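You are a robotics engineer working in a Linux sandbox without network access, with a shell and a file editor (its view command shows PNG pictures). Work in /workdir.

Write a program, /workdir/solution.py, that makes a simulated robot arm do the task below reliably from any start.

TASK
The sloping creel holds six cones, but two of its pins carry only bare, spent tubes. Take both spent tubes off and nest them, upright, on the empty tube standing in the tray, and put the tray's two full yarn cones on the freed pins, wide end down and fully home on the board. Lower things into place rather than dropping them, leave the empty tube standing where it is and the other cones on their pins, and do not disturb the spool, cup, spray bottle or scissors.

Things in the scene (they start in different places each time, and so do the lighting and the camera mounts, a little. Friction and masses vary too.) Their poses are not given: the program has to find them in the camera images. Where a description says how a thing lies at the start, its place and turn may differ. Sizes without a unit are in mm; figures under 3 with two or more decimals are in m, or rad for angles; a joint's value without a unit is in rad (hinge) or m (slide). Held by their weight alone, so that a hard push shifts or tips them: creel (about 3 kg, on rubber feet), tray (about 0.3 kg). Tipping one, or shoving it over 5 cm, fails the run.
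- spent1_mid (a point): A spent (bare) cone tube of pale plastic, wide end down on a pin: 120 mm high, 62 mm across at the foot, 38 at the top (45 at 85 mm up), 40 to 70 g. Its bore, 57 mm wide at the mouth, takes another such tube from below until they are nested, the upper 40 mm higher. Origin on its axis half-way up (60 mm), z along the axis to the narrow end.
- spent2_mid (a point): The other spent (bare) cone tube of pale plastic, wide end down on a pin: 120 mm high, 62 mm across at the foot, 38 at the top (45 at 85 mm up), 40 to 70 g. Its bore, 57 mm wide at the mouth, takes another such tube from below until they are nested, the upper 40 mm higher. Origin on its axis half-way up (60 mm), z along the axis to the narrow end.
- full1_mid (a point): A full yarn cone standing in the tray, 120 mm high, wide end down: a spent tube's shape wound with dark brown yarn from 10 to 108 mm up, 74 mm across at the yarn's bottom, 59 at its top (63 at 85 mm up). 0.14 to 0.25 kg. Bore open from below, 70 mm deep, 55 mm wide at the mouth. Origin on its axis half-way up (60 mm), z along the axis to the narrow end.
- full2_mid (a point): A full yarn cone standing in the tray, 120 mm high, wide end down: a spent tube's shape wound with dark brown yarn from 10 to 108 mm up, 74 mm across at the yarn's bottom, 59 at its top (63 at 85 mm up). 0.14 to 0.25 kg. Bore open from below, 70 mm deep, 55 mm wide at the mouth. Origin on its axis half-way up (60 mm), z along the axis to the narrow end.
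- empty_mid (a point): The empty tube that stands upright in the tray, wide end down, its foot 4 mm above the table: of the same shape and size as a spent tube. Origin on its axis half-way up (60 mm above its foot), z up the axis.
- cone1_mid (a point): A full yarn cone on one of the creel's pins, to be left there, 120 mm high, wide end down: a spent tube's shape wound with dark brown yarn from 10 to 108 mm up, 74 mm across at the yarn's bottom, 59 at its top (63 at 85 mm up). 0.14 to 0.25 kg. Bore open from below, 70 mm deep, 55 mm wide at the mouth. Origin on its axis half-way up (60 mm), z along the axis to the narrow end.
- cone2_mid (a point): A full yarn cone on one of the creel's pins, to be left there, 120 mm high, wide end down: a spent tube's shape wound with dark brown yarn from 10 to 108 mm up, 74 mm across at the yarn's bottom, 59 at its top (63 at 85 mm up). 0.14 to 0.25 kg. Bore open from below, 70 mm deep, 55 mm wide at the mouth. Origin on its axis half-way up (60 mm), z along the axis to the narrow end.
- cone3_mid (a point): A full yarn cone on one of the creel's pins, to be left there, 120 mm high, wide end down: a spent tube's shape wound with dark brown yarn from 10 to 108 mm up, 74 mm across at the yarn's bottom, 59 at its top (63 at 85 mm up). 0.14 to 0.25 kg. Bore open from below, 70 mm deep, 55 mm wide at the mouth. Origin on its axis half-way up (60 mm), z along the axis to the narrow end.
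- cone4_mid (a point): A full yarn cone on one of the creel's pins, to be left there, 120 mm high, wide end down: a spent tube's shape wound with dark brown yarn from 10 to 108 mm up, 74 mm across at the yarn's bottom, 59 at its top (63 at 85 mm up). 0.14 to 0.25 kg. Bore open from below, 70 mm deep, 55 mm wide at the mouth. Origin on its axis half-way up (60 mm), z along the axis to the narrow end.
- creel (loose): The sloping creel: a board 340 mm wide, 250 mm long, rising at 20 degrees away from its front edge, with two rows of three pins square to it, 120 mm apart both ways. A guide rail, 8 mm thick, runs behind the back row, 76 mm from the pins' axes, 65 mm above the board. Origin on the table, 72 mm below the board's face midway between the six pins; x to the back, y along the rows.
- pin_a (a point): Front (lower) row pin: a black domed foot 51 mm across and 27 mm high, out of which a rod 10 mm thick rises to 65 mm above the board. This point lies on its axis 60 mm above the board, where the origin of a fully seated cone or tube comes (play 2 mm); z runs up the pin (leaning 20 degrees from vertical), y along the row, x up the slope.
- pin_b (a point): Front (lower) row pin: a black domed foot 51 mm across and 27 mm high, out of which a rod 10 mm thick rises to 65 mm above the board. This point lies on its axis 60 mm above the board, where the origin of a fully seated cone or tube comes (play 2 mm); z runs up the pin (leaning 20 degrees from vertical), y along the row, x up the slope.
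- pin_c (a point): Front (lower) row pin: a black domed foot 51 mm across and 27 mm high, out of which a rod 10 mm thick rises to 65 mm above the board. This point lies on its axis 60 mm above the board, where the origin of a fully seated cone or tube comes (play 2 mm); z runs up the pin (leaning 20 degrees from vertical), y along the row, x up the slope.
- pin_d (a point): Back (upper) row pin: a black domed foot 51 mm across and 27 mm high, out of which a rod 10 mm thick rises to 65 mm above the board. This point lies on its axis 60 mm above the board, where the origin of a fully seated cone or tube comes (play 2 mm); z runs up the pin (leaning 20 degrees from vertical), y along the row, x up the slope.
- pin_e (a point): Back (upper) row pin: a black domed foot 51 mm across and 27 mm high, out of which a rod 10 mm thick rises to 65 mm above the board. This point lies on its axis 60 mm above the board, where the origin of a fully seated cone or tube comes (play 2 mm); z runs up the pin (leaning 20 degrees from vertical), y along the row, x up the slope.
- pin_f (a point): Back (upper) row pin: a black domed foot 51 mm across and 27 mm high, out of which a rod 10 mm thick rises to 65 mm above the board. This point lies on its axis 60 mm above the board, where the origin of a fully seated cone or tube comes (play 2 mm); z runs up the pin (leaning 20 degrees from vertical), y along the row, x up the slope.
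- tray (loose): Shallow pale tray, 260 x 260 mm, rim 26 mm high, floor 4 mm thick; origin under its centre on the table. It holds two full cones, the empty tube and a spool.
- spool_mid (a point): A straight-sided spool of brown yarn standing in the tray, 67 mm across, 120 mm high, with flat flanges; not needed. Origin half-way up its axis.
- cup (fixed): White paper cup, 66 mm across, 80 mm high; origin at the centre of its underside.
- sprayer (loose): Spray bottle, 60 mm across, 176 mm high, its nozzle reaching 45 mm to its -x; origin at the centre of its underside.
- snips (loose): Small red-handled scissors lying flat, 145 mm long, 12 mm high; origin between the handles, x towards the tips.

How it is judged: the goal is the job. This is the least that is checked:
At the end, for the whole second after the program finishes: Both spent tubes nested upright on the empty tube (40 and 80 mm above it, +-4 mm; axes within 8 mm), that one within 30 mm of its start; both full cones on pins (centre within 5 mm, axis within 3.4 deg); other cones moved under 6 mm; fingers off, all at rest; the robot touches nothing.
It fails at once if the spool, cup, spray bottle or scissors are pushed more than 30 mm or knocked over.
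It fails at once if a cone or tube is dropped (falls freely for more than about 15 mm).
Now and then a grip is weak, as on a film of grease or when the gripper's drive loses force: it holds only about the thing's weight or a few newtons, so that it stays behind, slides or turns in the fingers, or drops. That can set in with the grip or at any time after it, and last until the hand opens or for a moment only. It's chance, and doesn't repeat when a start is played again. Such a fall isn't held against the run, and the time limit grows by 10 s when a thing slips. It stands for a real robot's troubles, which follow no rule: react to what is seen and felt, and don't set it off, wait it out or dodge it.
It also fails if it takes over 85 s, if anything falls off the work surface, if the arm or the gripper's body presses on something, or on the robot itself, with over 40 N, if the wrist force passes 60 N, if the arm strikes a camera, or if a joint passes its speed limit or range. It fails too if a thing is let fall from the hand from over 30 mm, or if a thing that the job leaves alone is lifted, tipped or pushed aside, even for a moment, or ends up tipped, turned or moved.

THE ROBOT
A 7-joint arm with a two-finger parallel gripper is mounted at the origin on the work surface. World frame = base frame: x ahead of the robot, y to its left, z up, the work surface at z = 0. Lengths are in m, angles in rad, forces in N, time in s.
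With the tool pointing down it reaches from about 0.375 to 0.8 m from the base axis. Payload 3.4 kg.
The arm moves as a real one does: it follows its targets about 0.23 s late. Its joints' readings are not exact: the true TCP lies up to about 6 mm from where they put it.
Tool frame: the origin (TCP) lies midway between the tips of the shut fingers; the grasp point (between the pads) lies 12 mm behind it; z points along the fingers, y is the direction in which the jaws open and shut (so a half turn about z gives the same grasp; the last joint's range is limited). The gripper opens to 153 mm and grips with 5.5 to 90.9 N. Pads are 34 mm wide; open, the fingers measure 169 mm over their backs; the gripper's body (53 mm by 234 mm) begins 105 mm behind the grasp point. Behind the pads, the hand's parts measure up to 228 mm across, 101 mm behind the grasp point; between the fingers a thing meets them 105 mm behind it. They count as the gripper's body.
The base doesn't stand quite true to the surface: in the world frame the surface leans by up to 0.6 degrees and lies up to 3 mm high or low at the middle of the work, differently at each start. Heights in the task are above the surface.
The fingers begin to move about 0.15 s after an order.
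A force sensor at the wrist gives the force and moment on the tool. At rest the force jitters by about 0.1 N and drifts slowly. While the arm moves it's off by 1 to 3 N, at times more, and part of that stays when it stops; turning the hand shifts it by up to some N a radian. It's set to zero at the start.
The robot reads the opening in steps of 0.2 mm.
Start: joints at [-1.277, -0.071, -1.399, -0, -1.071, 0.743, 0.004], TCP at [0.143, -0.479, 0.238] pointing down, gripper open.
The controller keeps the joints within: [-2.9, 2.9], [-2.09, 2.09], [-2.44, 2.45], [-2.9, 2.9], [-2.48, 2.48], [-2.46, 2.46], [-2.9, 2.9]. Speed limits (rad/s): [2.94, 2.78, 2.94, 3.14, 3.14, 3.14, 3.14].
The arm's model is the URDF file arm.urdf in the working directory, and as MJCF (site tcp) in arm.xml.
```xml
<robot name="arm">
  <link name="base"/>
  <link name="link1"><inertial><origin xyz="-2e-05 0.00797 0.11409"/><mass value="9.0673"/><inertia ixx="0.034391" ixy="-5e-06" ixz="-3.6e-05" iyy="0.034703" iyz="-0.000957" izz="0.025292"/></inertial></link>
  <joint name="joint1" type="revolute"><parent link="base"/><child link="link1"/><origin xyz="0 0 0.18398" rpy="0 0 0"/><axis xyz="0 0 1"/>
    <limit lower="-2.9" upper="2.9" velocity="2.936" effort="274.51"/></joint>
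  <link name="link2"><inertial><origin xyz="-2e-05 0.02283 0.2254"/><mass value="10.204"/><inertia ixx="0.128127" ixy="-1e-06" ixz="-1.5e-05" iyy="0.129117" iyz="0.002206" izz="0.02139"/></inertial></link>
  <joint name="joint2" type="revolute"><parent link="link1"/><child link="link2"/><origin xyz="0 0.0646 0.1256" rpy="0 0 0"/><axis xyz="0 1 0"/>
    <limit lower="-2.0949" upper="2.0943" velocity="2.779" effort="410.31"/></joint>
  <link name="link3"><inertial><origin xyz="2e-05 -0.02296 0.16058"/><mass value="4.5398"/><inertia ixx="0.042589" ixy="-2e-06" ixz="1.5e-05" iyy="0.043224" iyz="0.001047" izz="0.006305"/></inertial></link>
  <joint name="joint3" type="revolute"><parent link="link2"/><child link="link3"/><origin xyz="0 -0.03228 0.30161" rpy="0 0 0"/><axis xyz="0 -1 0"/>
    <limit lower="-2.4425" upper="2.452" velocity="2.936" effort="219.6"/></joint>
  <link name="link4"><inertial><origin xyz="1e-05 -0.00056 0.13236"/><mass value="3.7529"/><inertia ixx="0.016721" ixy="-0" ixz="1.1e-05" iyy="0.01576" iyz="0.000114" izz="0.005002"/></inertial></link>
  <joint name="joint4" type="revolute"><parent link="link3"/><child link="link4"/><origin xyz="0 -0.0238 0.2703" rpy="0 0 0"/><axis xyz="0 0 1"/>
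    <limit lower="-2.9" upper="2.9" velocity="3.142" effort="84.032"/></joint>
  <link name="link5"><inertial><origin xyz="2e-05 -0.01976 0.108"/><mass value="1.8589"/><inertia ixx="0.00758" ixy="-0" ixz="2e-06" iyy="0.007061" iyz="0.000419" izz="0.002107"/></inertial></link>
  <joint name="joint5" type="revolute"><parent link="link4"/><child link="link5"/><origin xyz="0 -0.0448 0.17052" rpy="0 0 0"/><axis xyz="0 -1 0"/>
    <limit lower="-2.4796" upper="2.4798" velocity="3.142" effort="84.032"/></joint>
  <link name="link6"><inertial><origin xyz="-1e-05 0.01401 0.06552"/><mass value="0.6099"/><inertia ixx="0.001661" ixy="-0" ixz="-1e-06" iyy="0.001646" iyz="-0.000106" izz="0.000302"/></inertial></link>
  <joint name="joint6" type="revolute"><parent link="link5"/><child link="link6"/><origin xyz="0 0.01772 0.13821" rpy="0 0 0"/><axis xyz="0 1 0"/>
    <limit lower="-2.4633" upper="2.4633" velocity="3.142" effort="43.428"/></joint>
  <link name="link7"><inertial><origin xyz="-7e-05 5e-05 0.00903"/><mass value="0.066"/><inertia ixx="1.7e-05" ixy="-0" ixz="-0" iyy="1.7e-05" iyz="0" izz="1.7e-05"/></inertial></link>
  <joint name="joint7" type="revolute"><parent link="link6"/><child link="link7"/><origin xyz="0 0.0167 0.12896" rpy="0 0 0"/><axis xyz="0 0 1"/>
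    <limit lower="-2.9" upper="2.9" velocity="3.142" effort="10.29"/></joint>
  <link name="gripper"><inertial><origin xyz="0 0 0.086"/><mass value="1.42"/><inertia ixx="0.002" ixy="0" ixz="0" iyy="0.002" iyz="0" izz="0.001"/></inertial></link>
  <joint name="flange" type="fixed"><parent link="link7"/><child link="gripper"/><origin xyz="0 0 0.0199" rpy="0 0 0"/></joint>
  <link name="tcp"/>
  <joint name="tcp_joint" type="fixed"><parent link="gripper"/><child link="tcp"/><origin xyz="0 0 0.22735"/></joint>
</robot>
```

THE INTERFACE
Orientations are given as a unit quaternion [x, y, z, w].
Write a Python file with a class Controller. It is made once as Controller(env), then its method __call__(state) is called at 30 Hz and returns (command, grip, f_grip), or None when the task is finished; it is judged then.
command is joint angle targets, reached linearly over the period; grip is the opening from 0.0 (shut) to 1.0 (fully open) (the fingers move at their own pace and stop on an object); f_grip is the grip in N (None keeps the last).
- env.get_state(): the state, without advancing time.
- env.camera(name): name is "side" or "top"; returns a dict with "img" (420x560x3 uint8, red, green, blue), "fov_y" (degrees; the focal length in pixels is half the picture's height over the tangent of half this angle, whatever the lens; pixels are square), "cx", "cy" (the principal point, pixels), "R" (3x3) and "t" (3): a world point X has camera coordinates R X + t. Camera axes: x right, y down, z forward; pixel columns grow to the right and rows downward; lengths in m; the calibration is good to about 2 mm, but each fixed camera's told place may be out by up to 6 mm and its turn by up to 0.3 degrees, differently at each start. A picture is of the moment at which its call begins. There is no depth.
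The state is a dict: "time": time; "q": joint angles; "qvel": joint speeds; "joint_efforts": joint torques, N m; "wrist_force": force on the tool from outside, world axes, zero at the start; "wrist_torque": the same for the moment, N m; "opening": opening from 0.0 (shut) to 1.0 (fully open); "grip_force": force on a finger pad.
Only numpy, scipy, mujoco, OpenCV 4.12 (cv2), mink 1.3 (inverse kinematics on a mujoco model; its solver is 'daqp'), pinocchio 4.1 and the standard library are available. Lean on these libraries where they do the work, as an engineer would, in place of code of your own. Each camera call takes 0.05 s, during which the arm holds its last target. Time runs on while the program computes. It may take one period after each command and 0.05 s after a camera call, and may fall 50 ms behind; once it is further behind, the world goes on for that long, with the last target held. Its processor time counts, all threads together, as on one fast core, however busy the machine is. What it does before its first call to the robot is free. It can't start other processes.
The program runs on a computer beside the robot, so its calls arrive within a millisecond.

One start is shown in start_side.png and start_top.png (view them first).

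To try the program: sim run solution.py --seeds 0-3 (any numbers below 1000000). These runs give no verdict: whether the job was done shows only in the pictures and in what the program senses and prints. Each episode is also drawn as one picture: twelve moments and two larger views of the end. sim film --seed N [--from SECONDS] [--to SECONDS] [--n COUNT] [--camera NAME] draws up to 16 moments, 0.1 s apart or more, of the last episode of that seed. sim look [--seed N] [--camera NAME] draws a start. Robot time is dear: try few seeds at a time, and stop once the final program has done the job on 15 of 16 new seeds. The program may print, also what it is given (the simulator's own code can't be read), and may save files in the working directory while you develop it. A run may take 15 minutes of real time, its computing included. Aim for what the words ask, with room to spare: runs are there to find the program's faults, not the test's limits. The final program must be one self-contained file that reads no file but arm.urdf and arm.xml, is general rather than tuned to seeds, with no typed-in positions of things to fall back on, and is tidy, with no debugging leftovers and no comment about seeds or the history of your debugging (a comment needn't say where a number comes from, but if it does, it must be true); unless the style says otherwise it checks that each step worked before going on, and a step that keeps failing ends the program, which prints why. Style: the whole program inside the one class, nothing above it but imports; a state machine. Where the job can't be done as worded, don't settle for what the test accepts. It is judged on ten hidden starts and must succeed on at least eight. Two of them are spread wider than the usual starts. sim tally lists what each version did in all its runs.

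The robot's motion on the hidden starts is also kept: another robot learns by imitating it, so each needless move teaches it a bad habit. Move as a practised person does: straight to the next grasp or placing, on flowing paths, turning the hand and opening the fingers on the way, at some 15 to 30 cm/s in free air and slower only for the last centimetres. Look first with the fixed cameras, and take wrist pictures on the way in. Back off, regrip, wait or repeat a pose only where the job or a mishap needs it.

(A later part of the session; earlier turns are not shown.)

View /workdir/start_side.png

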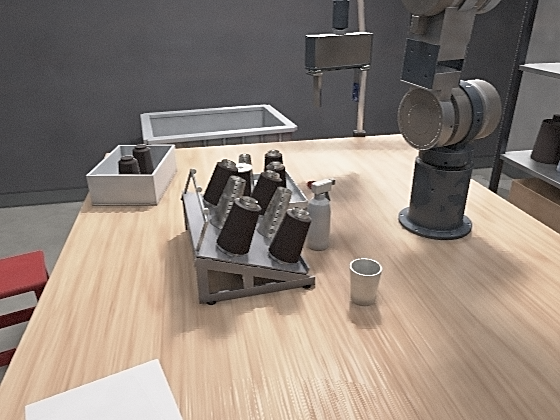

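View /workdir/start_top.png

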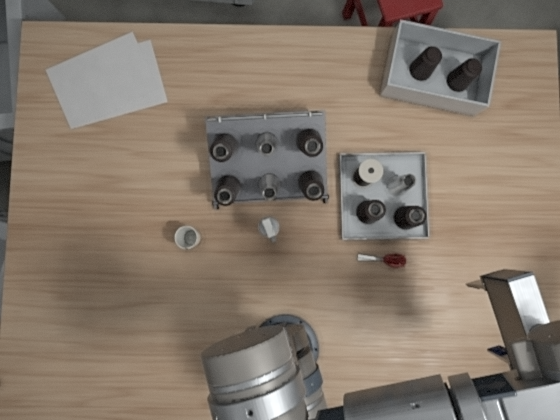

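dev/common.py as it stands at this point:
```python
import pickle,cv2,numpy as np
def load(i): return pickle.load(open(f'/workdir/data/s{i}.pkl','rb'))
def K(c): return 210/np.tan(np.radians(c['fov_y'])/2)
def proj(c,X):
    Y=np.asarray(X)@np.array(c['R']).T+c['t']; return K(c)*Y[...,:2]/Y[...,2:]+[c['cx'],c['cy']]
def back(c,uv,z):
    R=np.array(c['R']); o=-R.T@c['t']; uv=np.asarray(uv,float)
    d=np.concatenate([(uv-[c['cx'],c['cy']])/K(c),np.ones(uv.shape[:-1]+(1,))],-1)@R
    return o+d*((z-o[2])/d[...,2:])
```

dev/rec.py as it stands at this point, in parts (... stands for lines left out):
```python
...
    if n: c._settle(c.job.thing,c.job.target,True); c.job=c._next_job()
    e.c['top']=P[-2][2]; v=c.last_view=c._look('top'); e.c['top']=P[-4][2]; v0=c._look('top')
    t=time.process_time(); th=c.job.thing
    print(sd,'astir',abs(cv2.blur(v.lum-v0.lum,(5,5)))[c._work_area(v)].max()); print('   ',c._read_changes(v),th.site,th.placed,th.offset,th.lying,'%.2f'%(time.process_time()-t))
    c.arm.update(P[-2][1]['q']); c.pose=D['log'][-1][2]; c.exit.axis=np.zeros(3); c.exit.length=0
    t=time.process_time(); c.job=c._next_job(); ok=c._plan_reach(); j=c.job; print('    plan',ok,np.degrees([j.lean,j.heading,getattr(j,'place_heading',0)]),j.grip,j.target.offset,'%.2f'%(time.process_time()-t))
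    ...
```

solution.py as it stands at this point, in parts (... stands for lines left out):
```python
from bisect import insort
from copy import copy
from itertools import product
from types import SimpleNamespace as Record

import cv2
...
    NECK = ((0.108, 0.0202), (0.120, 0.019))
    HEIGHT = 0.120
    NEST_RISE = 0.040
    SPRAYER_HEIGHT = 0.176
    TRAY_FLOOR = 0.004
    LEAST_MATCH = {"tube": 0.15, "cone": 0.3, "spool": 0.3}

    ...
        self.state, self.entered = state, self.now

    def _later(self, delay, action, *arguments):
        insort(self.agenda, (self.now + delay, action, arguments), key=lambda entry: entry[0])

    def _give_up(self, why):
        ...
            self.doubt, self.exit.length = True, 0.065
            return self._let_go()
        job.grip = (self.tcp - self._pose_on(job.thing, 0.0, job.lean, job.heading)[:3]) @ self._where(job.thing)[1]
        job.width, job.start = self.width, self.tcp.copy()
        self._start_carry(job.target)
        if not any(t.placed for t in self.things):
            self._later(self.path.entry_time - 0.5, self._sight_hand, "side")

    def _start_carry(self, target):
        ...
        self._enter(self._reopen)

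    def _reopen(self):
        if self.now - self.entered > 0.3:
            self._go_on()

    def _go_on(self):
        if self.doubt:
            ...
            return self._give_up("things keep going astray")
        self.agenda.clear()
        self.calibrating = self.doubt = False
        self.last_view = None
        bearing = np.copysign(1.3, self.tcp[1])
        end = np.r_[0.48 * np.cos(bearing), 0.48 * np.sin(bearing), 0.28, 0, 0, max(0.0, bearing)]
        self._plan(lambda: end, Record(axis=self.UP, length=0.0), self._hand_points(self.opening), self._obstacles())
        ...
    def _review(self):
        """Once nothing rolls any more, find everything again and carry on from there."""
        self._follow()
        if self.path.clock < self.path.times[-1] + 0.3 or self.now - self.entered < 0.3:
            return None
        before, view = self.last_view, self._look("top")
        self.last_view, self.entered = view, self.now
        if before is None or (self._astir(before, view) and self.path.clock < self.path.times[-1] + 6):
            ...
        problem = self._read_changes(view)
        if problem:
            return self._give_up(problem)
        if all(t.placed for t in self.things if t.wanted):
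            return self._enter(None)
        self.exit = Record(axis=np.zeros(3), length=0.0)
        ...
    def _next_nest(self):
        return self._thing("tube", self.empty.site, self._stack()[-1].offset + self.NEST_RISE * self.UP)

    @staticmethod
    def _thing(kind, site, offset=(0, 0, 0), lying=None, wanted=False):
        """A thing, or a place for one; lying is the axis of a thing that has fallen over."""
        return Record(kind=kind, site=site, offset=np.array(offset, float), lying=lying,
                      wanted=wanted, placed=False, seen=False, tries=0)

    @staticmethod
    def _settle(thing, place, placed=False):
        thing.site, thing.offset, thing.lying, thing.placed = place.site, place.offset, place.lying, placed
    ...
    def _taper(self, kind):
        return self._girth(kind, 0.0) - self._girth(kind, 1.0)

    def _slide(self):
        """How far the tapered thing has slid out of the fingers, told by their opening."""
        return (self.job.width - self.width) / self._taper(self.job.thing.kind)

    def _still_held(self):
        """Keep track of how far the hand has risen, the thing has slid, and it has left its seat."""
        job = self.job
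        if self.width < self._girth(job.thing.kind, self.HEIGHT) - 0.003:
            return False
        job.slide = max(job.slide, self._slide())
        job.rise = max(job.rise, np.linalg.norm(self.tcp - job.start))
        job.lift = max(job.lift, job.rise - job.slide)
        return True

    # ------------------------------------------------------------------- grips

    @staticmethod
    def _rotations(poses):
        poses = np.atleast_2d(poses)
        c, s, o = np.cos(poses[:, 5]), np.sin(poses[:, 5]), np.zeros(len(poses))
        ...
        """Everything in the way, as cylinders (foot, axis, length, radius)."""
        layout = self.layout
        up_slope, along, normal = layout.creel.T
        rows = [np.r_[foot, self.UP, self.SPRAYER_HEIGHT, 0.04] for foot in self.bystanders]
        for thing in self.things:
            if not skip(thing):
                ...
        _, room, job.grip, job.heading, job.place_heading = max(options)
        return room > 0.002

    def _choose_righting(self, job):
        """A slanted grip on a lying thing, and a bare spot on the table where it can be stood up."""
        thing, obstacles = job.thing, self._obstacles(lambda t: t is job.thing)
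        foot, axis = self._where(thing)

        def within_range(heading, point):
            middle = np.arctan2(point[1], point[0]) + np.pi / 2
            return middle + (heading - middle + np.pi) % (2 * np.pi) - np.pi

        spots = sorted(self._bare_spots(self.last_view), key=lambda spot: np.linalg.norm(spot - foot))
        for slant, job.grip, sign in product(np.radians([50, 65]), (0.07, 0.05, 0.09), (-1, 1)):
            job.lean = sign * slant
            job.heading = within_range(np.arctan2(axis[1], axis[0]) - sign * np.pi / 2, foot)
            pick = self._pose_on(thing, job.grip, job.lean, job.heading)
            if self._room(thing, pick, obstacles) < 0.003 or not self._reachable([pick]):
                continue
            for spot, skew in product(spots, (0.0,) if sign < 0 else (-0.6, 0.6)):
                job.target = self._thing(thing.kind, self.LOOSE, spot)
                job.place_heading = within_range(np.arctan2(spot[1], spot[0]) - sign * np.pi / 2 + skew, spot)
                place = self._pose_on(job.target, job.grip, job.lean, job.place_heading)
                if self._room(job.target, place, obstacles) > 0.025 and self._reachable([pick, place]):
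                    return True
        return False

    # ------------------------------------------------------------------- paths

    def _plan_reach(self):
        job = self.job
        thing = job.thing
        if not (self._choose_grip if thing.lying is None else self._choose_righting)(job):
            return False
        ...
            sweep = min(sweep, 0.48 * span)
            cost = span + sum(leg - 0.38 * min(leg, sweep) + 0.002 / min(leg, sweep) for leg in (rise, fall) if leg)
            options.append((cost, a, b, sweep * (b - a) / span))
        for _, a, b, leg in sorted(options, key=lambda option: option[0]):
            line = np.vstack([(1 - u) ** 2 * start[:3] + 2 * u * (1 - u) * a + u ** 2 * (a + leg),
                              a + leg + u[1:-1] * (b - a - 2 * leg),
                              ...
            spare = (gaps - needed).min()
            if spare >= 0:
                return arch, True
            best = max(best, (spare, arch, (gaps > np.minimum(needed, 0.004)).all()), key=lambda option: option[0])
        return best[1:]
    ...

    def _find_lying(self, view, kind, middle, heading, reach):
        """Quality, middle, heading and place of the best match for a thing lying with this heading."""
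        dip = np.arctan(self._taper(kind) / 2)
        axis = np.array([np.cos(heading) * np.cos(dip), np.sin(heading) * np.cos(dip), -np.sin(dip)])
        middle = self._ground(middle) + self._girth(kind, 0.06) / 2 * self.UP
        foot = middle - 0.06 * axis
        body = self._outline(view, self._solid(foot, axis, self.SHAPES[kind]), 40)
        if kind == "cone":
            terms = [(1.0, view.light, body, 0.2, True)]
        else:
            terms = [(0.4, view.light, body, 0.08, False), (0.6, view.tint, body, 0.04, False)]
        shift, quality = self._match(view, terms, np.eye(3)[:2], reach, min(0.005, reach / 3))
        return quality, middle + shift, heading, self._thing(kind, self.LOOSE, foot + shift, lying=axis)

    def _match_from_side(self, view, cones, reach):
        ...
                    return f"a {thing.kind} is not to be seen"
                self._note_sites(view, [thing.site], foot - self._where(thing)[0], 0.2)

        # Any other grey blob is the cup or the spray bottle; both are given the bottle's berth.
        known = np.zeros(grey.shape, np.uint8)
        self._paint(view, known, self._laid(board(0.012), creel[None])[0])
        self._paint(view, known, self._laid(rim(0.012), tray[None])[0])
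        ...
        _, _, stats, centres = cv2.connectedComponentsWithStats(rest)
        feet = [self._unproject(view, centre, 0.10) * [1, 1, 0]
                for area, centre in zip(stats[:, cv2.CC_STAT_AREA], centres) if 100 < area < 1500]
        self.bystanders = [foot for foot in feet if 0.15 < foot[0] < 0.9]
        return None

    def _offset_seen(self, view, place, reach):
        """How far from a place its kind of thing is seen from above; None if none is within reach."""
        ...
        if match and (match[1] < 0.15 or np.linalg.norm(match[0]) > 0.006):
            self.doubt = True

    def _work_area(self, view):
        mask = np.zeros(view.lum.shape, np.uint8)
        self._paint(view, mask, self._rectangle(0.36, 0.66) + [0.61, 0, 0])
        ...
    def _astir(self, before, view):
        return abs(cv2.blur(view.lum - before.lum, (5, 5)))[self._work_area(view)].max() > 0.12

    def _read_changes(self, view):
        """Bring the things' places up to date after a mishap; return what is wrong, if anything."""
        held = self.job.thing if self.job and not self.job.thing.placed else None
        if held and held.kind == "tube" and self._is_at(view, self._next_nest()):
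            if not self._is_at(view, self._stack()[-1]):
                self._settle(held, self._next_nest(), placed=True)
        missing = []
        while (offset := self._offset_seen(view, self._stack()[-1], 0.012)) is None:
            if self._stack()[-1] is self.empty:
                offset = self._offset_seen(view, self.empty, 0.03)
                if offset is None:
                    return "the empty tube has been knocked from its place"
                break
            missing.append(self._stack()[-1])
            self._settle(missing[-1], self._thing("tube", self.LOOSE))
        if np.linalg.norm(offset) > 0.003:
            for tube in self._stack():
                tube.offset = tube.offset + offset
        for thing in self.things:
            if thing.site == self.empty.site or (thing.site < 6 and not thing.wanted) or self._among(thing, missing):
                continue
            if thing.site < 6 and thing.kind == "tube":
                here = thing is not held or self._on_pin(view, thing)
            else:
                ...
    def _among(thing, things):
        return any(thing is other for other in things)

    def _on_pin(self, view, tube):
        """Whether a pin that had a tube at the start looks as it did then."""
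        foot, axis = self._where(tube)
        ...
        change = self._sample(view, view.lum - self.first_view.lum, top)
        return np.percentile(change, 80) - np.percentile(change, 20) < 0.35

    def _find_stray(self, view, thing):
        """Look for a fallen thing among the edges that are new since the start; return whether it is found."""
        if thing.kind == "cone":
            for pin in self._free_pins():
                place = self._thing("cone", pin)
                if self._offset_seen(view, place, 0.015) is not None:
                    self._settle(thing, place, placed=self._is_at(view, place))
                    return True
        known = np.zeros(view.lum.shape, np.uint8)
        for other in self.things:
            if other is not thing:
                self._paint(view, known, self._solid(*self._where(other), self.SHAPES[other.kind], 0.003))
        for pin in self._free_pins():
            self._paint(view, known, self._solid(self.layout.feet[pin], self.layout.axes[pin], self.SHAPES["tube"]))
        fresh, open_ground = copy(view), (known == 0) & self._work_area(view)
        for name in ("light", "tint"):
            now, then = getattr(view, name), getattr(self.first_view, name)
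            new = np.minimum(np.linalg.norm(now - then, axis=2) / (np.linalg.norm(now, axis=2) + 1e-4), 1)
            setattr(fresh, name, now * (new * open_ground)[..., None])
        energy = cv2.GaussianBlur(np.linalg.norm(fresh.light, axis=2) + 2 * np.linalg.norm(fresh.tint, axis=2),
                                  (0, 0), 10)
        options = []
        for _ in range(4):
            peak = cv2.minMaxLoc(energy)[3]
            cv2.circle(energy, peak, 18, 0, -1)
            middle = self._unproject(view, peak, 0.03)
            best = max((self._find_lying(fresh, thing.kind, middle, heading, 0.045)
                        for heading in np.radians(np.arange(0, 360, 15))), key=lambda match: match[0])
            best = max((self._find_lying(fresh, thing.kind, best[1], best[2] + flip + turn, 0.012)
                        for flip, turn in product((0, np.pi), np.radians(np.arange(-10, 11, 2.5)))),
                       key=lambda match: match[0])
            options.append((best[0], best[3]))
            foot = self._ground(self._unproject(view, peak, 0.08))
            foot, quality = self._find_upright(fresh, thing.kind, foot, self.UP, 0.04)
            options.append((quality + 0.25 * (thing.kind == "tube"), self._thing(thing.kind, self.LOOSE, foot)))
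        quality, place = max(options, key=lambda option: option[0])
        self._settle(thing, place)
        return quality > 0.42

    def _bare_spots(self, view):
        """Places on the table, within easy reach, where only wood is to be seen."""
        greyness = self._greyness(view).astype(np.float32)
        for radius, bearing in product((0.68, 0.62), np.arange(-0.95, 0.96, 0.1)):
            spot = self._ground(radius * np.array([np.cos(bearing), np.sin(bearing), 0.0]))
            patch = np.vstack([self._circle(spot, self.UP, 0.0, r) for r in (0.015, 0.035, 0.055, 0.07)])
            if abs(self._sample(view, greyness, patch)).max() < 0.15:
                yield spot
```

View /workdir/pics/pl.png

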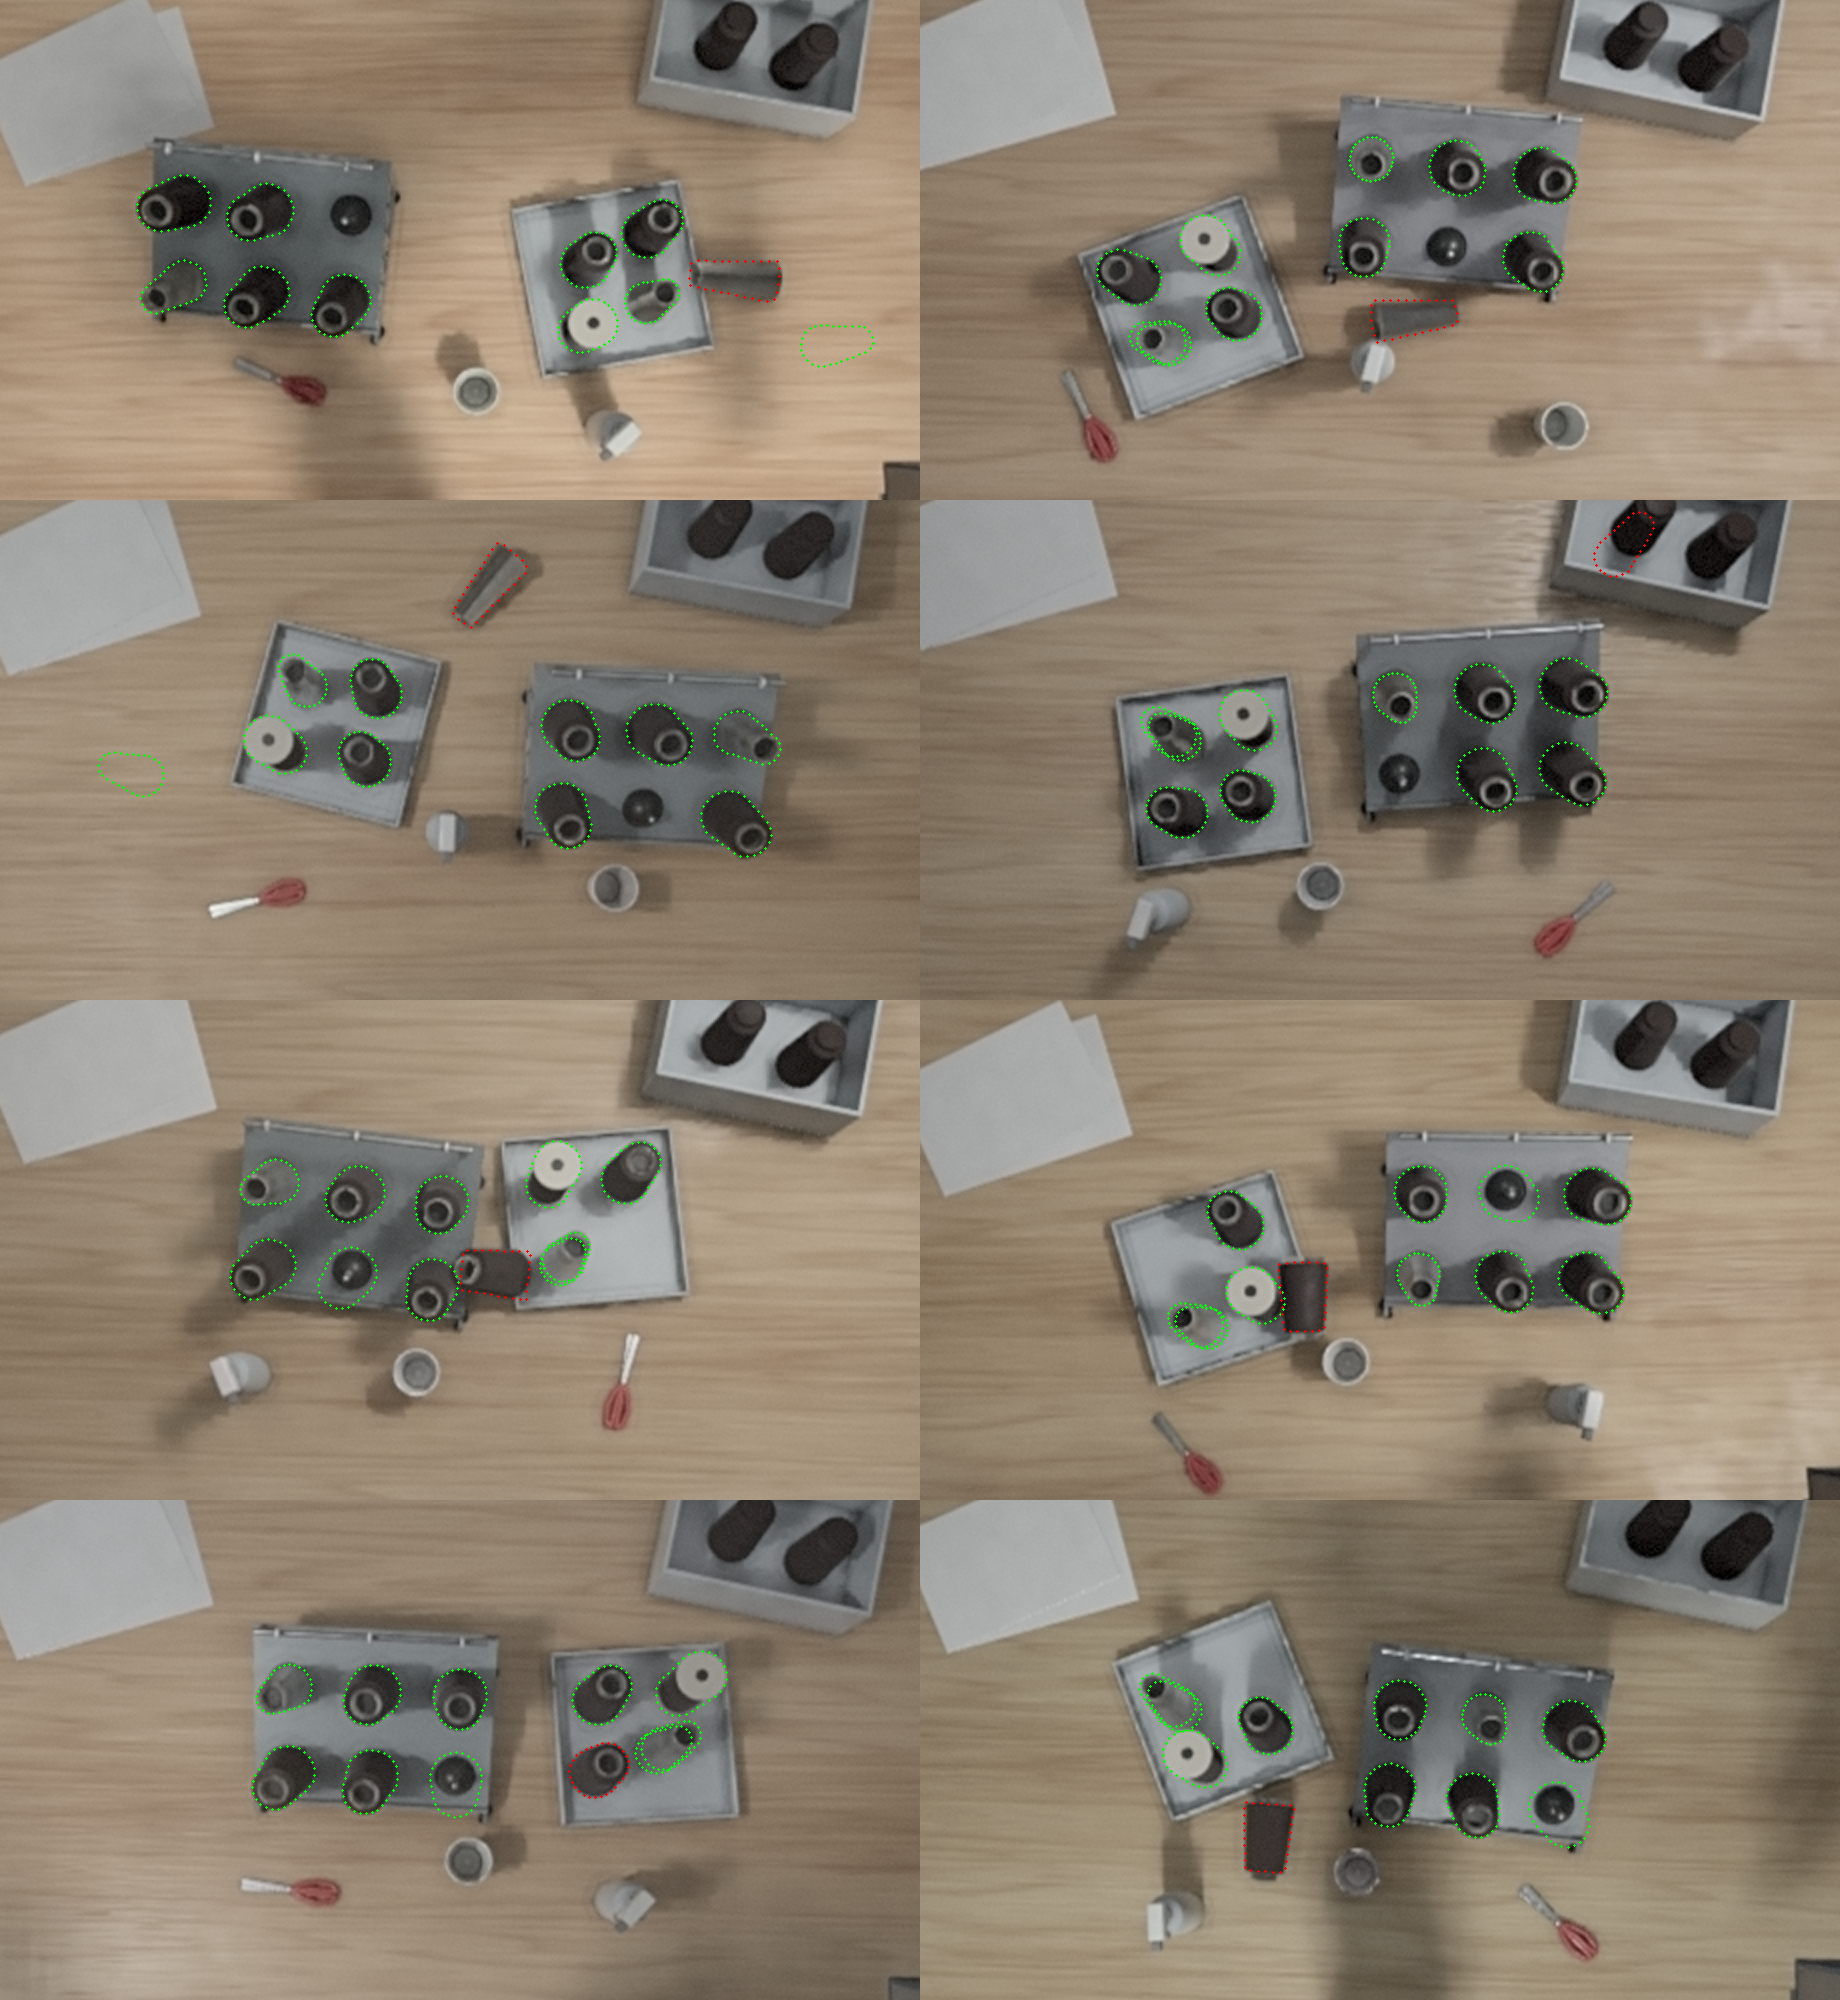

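```bash
cd /workdir; python3 - <<'E'
s=open('solution.py').read()
def rep(a,b,n=1):
    global s
    assert s.count(a)>=1,a
    s=s.replace(a,b)
def block(start,end,new):
    global s
    a=s.index(start); b=s.index(end,a); s=s[:a]+new+s[b:]
# holding
block("    def _slide(self):","    # ------------------------------------------------------------------- grips",'''    def _slide(self):
        """How far the tapered thing has slid out of the fingers, told by their opening."""
        job = self.job
        end = self.SHAPES[job.thing.kind][1][0] + 0.004
        return min((job.width - self.width) / self._taper(job.thing.kind), end - job.grip)

    def _still_held(self):
        """Keep track of how far the hand has risen, the thing has slid, and it has left its seat."""
        job = self.job
        if self.width < self._girth("tube", self.HEIGHT) - 0.004:
            return False
        job.slide = max(job.slide, self._slide())
        if self.width > self._girth(job.thing.kind, self.HEIGHT):
            job.rise = max(job.rise, np.linalg.norm(self.tcp - job.start))
            job.lift = max(job.lift, job.rise - job.slide)
        return True

''')
rep('''        if self.now - self.entered > 0.3:
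            self._go_on()
''','''        if self.width > self.opening - 0.025 and self.now - self.entered > 0.25:
            self._go_on()
        elif self.now - self.entered > 2.0:
            self._give_up("the fingers do not open")
''')
rep('''        job.width, job.start = self.width, self.tcp.copy()
''','''        job.width, job.start = self.width, self.tcp.copy()
        if job.thing.site < 6:
            self.pose[:3] += self.PIN_PLAY * self.layout.creel[:, 0]
''')
# review
rep("        self.last_view = None\n","        self.last_feet = np.inf\n")
block('        before, view = self.last_view, self._look("top")','        if all(t.placed','''        self.last_view, self.entered = self._look("top"), self.now
        problem = self._read_changes(self.last_view)
        feet = np.array([self._where(thing)[0] for thing in self.things])
        moving, self.last_feet = abs(feet - self.last_feet).max() > 0.002, feet
        if (problem or moving) and self.path.clock < self.path.times[-1] + 5.0:
            return None
        if problem:
            return self._give_up(problem)
''')
rep("self.now - self.entered < 0.3:\n            return None\n        self.last_view","self.now - self.entered < 0.4:\n            return None\n        self.last_view")
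block("    def _work_area(self","    def _on_pin(",'''    def _read_changes(self, view):
        """Bring the things' places up to date after a mishap; return what is wrong, if anything."""
        for thing in [t for t in self.things if t.site != self.empty.site and (t.wanted or t.site >= 6)]:
            if thing.site < 6 and thing.kind == "tube":
                here = thing is not self.job.thing or self._on_pin(view, thing)
            else:
                offset = None if thing.lying is not None else self._offset_seen(view, thing, 0.015)
                here = offset is not None
                if here and (thing.site >= 6 or np.linalg.norm(offset) > 0.006):
                    thing.offset, thing.placed = thing.offset + offset, False
            if thing.wanted and not here and not self._find_stray(view, thing):
                return f"a {thing.kind} has fallen where it cannot be made out"
        stack = self._stack()
        offset = self._offset_seen(view, stack[-1], 0.02)
        if offset is None:
            return "the tubes in the tray have been knocked from their place"
        if np.linalg.norm(offset) > 0.003:
            for tube in stack:
                tube.offset = tube.offset + offset
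        return None

''')
block("    def _find_stray(","    def _bare_spots(",'''    def _find_stray(self, view, thing):
        """Look for a fallen thing on the pins, on the table and on the stack; return whether it is found."""
        self._settle(thing, self._thing(thing.kind, self.LOOSE))
        for pin in self._free_pins():
            place = self._thing(thing.kind, pin)
            if self._offset_seen(view, place, 0.015) is not None:
                self._settle(thing, place, placed=thing.kind == "cone" and self._is_at(view, place))
                return True
        quality, place = self._find_loose(self._new_edges(view), thing.kind)
        if quality > 0.42:
            self._settle(thing, place)
        elif thing.kind == "tube" and self._stack_has_grown(view):
            self._settle(thing, self._next_nest(), placed=True)
        else:
            return False
        return True

    def _stack_has_grown(self, view):
        offsets = [self._offset_seen(view, place, 0.02) for place in (self._stack()[-1], self._next_nest())]
        same, higher = (np.inf if offset is None else np.linalg.norm(offset) for offset in offsets)
        return higher < same

    def _new_edges(self, view):
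        """The view with only those edges left that are new since the start and belong to nothing known."""
        ground = np.zeros(view.lum.shape, np.uint8)
        self._paint(view, ground, self._rectangle(0.38, 0.70) + [0.59, 0, 0])
        known = np.zeros_like(ground)
        for thing in self.things + [self._next_nest()] + [self._thing("tube", pin) for pin in self._free_pins()]:
            self._paint(view, known, self._solid(*self._where(thing), self.SHAPES[thing.kind], 0.003))
        fresh = copy(view)
        for name in ("light", "tint"):
            now, then = getattr(view, name), getattr(self.first_view, name)
            new = np.minimum(np.linalg.norm(now - then, axis=2) / (np.linalg.norm(now, axis=2) + 1e-4), 1)
            setattr(fresh, name, now * (new * (ground > known))[..., None])
        return fresh

    def _find_loose(self, view, kind):
        """Quality and place of the best match, lying or standing, where the view's edges are densest."""
        density = np.linalg.norm(view.light, axis=2) + 2 * np.linalg.norm(view.tint, axis=2)
        density, options = cv2.GaussianBlur(density, (0, 0), 10), []
        for _ in range(4):
            peak = cv2.minMaxLoc(density)[3]
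            cv2.circle(density, peak, 22, 0, -1)
            middle = self._unproject(view, peak, 0.03)
            _, middle, heading, _ = max((self._find_lying(view, kind, middle, heading, 0.045)
                                         for heading in np.radians(np.arange(0, 360, 15))), key=itemgetter(0))
            options += [self._find_lying(view, kind, middle, heading + flip + turn, 0.012)
                        for flip, turn in product((0, np.pi), np.radians(np.arange(-10, 11, 2.5)))]
            foot, quality = self._find_upright(view, kind, self._ground(self._unproject(view, peak, 0.08)),
                                               self.UP, 0.04)
            # Even a good match of a pale standing tube scores low.
            options.append((quality + 0.18 * (kind == "tube"), self._thing(kind, self.LOOSE, foot)))
        best = max(options, key=itemgetter(0))
        return best[0], best[-1]

''')
rep("from types","from operator import itemgetter\nfrom types")
rep("key=lambda option: option[0]","key=itemgetter(0)"); rep("key=lambda entry: entry[0]","key=itemgetter(0)")
# righting
block("    def _choose_righting(","    # ------------------------------------------------------------------- paths",'''    def _choose_righting(self, job):
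        """A slanted grip to stand a lying thing up on a bare spot, or else a plumb one to lay it there first."""
        thing, obstacles = job.thing, self._obstacles(lambda t: t is job.thing)
        foot, axis = self._where(thing)

        def bearing(vector):
            return np.arctan2(vector[1], vector[0])

        def across(direction, sign, point):
            """The heading square to a direction, as near the middle of the last joint's range as may be."""
            middle = bearing(point) + np.pi / 2
            return middle + (direction - sign * np.pi / 2 - middle + np.pi) % (2 * np.pi) - np.pi

        spots = sorted(self._bare_spots(self.last_view), key=lambda spot: np.linalg.norm(spot - foot))
        for slant, job.grip, sign in product((50, 65, 90), (0.07, 0.05, 0.09), (-1, 1)):
            job.lean, job.heading = sign * np.radians(slant), across(bearing(axis), sign, foot)
            pick = self._pose_on(thing, job.grip, job.lean, job.heading)
            if self._room(thing, pick, obstacles) < 0.003 or not self._reachable([pick]):
                continue
            for spot, skew in product(spots[:4], (-1.57, 1.57) if slant == 90 else (0.0,) if sign < 0 else (-0.6, 0.6)):
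                job.place_heading = across(bearing(spot) + skew, sign, spot)
                job.target = (self._lying_place(thing.kind, spot, bearing(spot) + skew) if slant == 90
                              else self._thing(thing.kind, self.LOOSE, spot))
                place = self._pose_on(job.target, job.grip, job.lean, job.place_heading)
                if self._room(job.target, place, obstacles) > 0.025 and self._reachable([pick, place]):
                    return True
        return False

''')
rep('''        dip = np.arctan(self._taper(kind) / 2)
        axis = np.array([np.cos(heading) * np.cos(dip), np.sin(heading) * np.cos(dip), -np.sin(dip)])
        middle = self._ground(middle) + self._girth(kind, 0.06) / 2 * self.UP
        foot = middle - 0.06 * axis
        body = self._outline(view, self._solid(foot, axis, self.SHAPES[kind]), 40)
''','''        body = self._outline(view, self._solid(*self._where(self._lying_place(kind, middle, heading)),
                                               self.SHAPES[kind]), 40)
''')
rep("self._thing(kind, self.LOOSE, foot + shift, lying=axis)","self._lying_place(kind, middle + shift, heading)")
rep('''    @staticmethod
    def _settle(''','''    def _lying_place(self, kind, middle, heading):
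        dip = np.arctan(self._taper(kind) / 2)
        axis = np.array([np.cos(heading) * np.cos(dip), np.sin(heading) * np.cos(dip), -np.sin(dip)])
        middle = self._ground(middle) + self._girth(kind, self.HEIGHT / 2) / 2 * self.UP
        return self._thing(kind, self.LOOSE, middle - self.HEIGHT / 2 * axis, lying=axis)

    @staticmethod
    def _settle(''')
rep("here = thing is not self.job.thing or self._on_pin(view, thing)","here = thing.tries == 0 or self._on_pin(view, thing)")
# cup
rep("        # Any other grey blob is the cup or the spray bottle; both are given the bottle's berth.\n","        # Any other grey blob is the cup or the spray bottle.\n")
rep('''        self.bystanders = [foot for foot in feet if 0.15 < foot[0] < 0.9]
        return None
''','''        self.bystanders = [self._bystander(view, foot) for foot in feet if 0.15 < foot[0] < 0.9]
        return None

    def _bystander(self, view, foot):
        """An obstacle as low as the cup if the cup's thin bright rim shows, else as tall as the bottle."""
        inner, outer = (self._outline(view, self._circle(foot, self.UP, self.CUP_HEIGHT, radius), 30)
                        for radius in (0.029, 0.035))
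        terms = [(0.5, view.light, inner, 0.05, True), (-0.5, view.light, outer, 0.05, True)]
        shift, quality = self._match(view, terms, np.eye(3)[:2], 0.021, 0.003)
        if quality > 0.6:
            return np.r_[foot + shift, self.UP, self.CUP_HEIGHT, 0.035]
        return np.r_[foot, self.UP, self.SPRAYER_HEIGHT, 0.04]
''')
rep("rows = [np.r_[foot, self.UP, self.SPRAYER_HEIGHT, 0.04] for foot in self.bystanders]","rows = list(self.bystanders)")
rep("    SPRAYER_HEIGHT = 0.176\n","    SPRAYER_HEIGHT, CUP_HEIGHT = 0.176, 0.080\n")
open('solution.py','w').write(s)
r=open('dev/rec.py').read().replace("print(sd,'astir',abs(cv2.blur(v.lum-v0.lum,(5,5)))[c._work_area(v)].max());","th.tries=1; print(sd);")
open('dev/rec.py','w').write(r)
E
cat > dev/by.py <<'E'
import sys,os,time,glob; sys.path.insert(0,'/workdir'); os.chdir('/workdir')
from common import *; from solution import Controller
class Env:
    def camera(s,n): return s.c[n]
class C(Controller):
    def _match(s,*a): r=super()._match(*a); s.lq=r[1]; return r
    def _bystander(s,v,f): r=super()._bystander(v,f); s.B.append((r,s.lq)); return r
    def _find_upright(s,v,k,f,a,r,*x):
        o=super()._find_upright(v,k,f,a,r,*x)
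        if r>.1 or r==.012: s.Q.append(o[1])
        return o
S=[(i,load(i)['top'][0]) for i in range(16)]+[(int(f[6:-4]),pickle.load(open(f,'rb'))['pics'][0][2]) for f in sorted(glob.glob('data/r[0-9]*.pkl')) if int(f[6:-4])>15]
T=[]
for i,sh in S:
    e=Env(); e.c={'top':sh}; c=C(e); c.B=[]; c.Q=[]; v=c._look('top'); p=c._read_scene(v)
    tq=[c._find_upright(v,'tube',*c._where(t),.015)[1] for t in c.things[:6] if t.kind=='tube']
    print(i,p,np.round(np.sort(c.Q[:6]),2),np.round(c.Q[6:],2),'pin tubes',np.round(tq,2),[round(float(q),2) for _,q in c.B])
    im=sh['img'][:,:,::-1].copy()
    for r,q in c.B: cv2.polylines(im,[np.rint(c._project(v,c._outline(v,c._solid(r[:3],c.UP,((0,r[7]),(r[6],r[7]))),30)[0])).astype(np.int32)],True,(0,255,0) if r[6]<.1 else (0,0,255))
    T.append(im[170:310,100:480])
while len(T)%5: T.append(T[0]*0)
cv2.imwrite('pics/by.png',np.vstack([np.hstack(T[i:i+5]) for i in range(0,len(T),5)]))
E
cd dev; python3 rec.py | grep -v peak; python3 by.py
```

View /workdir/pics/by.png

```text
11
    None 10 False [ 0.49 -0.47  0.03] [ 0.13  0.99 -0.1 ] 0.46
    plan True [-50.   172.5   35.57] 0.05 [ 0.4  -0.55 -0.  ] 0.05
12
    None 1 False [0. 0. 0.] None 0.03
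    plan True [ 0.   -4.28 -4.28] 0.062 [0.   0.   0.04] 0.02
13
    None 10 False [ 0.82 -0.1   0.03] [-0.76  0.64 -0.1 ] 0.46
    plan True [-50.   230.   132.97] 0.07 [ 0.5   0.46 -0.  ] 0.07
14
    None 9 True [0.   0.01 0.04] None 0.48
    plan True [0.   5.12 5.12] 0.08 [0. 0. 0.] 0.00
15
    None 10 False [ 0.48 -0.11  0.03] [ 0.09  0.99 -0.08] 0.34
    plan True [-90.   175.   -42.93] 0.07 [ 0.49 -0.38  0.03] 0.06
16
    None 10 False [0.54 0.11 0.04] [-1.    0.   -0.08] 0.34
    plan False [90. 90.  0.] 0.09 [ 0. -0.  0.] 0.01
17
    None 7 False [0.01 0.01 0.  ] None 0.02
    plan True [ 0.   -1.79 -1.79] 0.062 [ 0. -0.  0.] 0.02
18
    None 10 False [0.44 0.16 0.04] [-1.    0.04 -0.08] 0.38
    plan False [90.  87.5  0. ] 0.09 [ 0. -0.  0.] 0.01
0 None [0.12 0.25 0.74 0.79 0.79 0.82] [0.9  0.84 0.83 0.66] pin tubes [0.51 0.44] [0.16, 0.88]
1 None [0.11 0.12 0.7  0.73 0.74 0.76] [0.88 0.77 0.77 0.34] pin tubes [0.47 0.58] [0.85, 0.18]
2 None [0.16 0.23 0.64 0.67 0.71 0.75] [0.9  0.81 0.81 0.4 ] pin tubes [0.69 0.67] [0.15, 0.84, 0.14]
3 None [0.16 0.23 0.67 0.7  0.7  0.7 ] [0.8  0.85 0.81 0.31] pin tubes [0.67 0.77] [0.81, 0.19]
4 None [0.18 0.18 0.78 0.82 0.82 0.86] [0.77 0.83 0.78 0.55] pin tubes [0.43 0.77] [0.17, 0.86]
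5 None [0.15 0.18 0.69 0.7  0.7  0.71] [0.72 0.79 0.76 0.37] pin tubes [0.59 0.59] [0.15, 0.88]
6 None [0.1  0.11 0.64 0.69 0.71 0.73] [0.77 0.75 0.73 0.27] pin tubes [0.39 0.54] [0.2, 0.78]
7 None [0.18 0.26 0.58 0.58 0.68 0.74] [0.84 0.77 0.73 0.45] pin tubes [0.78 0.72] [0.24, 0.77]
8 None [0.14 0.21 0.74 0.75 0.77 0.77] [0.9  0.84 0.84 0.45] pin tubes [0.66 0.63] [0.04, 0.17, 0.7]
9 None [0.16 0.17 0.66 0.68 0.7  0.76] [0.84 0.77 0.69 0.48] pin tubes [0.67 0.68] [0.14, 0.85]
10 None [0.19 0.23 0.67 0.69 0.76 0.77] [0.89 0.82 0.82 0.45] pin tubes [0.12 0.1 ] [0.06, 0.74, 0.2]
11 None [0.17 0.19 0.78 0.78 0.82 0.83] [0.76 0.84 0.77 0.45] pin tubes [0.35 0.79] [0.76, 0.14]
12 None [0.12 0.17 0.61 0.64 0.71 0.79] [0.82 0.79 0.77 0.54] pin tubes [0.62 0.66] [0.14, 0.93]
13 None [0.09 0.1  0.6  0.68 0.68 0.69] [0.71 0.71 0.71 0.23] pin tubes [0.51 0.42] [0.14, 0.14, 0.87]
14 None [0.18 0.25 0.68 0.72 0.75 0.77] [0.79 0.85 0.84 0.5 ] pin tubes [0.78 0.75] [0.86, 0.17]
15 None [0.11 0.17 0.51 0.55 0.57 0.57] [0.74 0.72 0.65 0.17] pin tubes [0.67 0.57] [0.87, 0.18]
16 None [0.15 0.15 0.67 0.69 0.73 0.82] [0.8  0.83 0.77 0.46] pin tubes [0.55 0.55] [0.82, 0.22]
17 None [0.1  0.19 0.57 0.58 0.61 0.71] [0.85 0.74 0.72 0.39] pin tubes [0.46 0.18] [0.17, 0.84, 0.19]
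18 None [0.12 0.13 0.82 0.84 0.86 0.86] [0.81 0.83 0.79 0.33] pin tubes [0.37 0.54] [0.59, 0.17]
```

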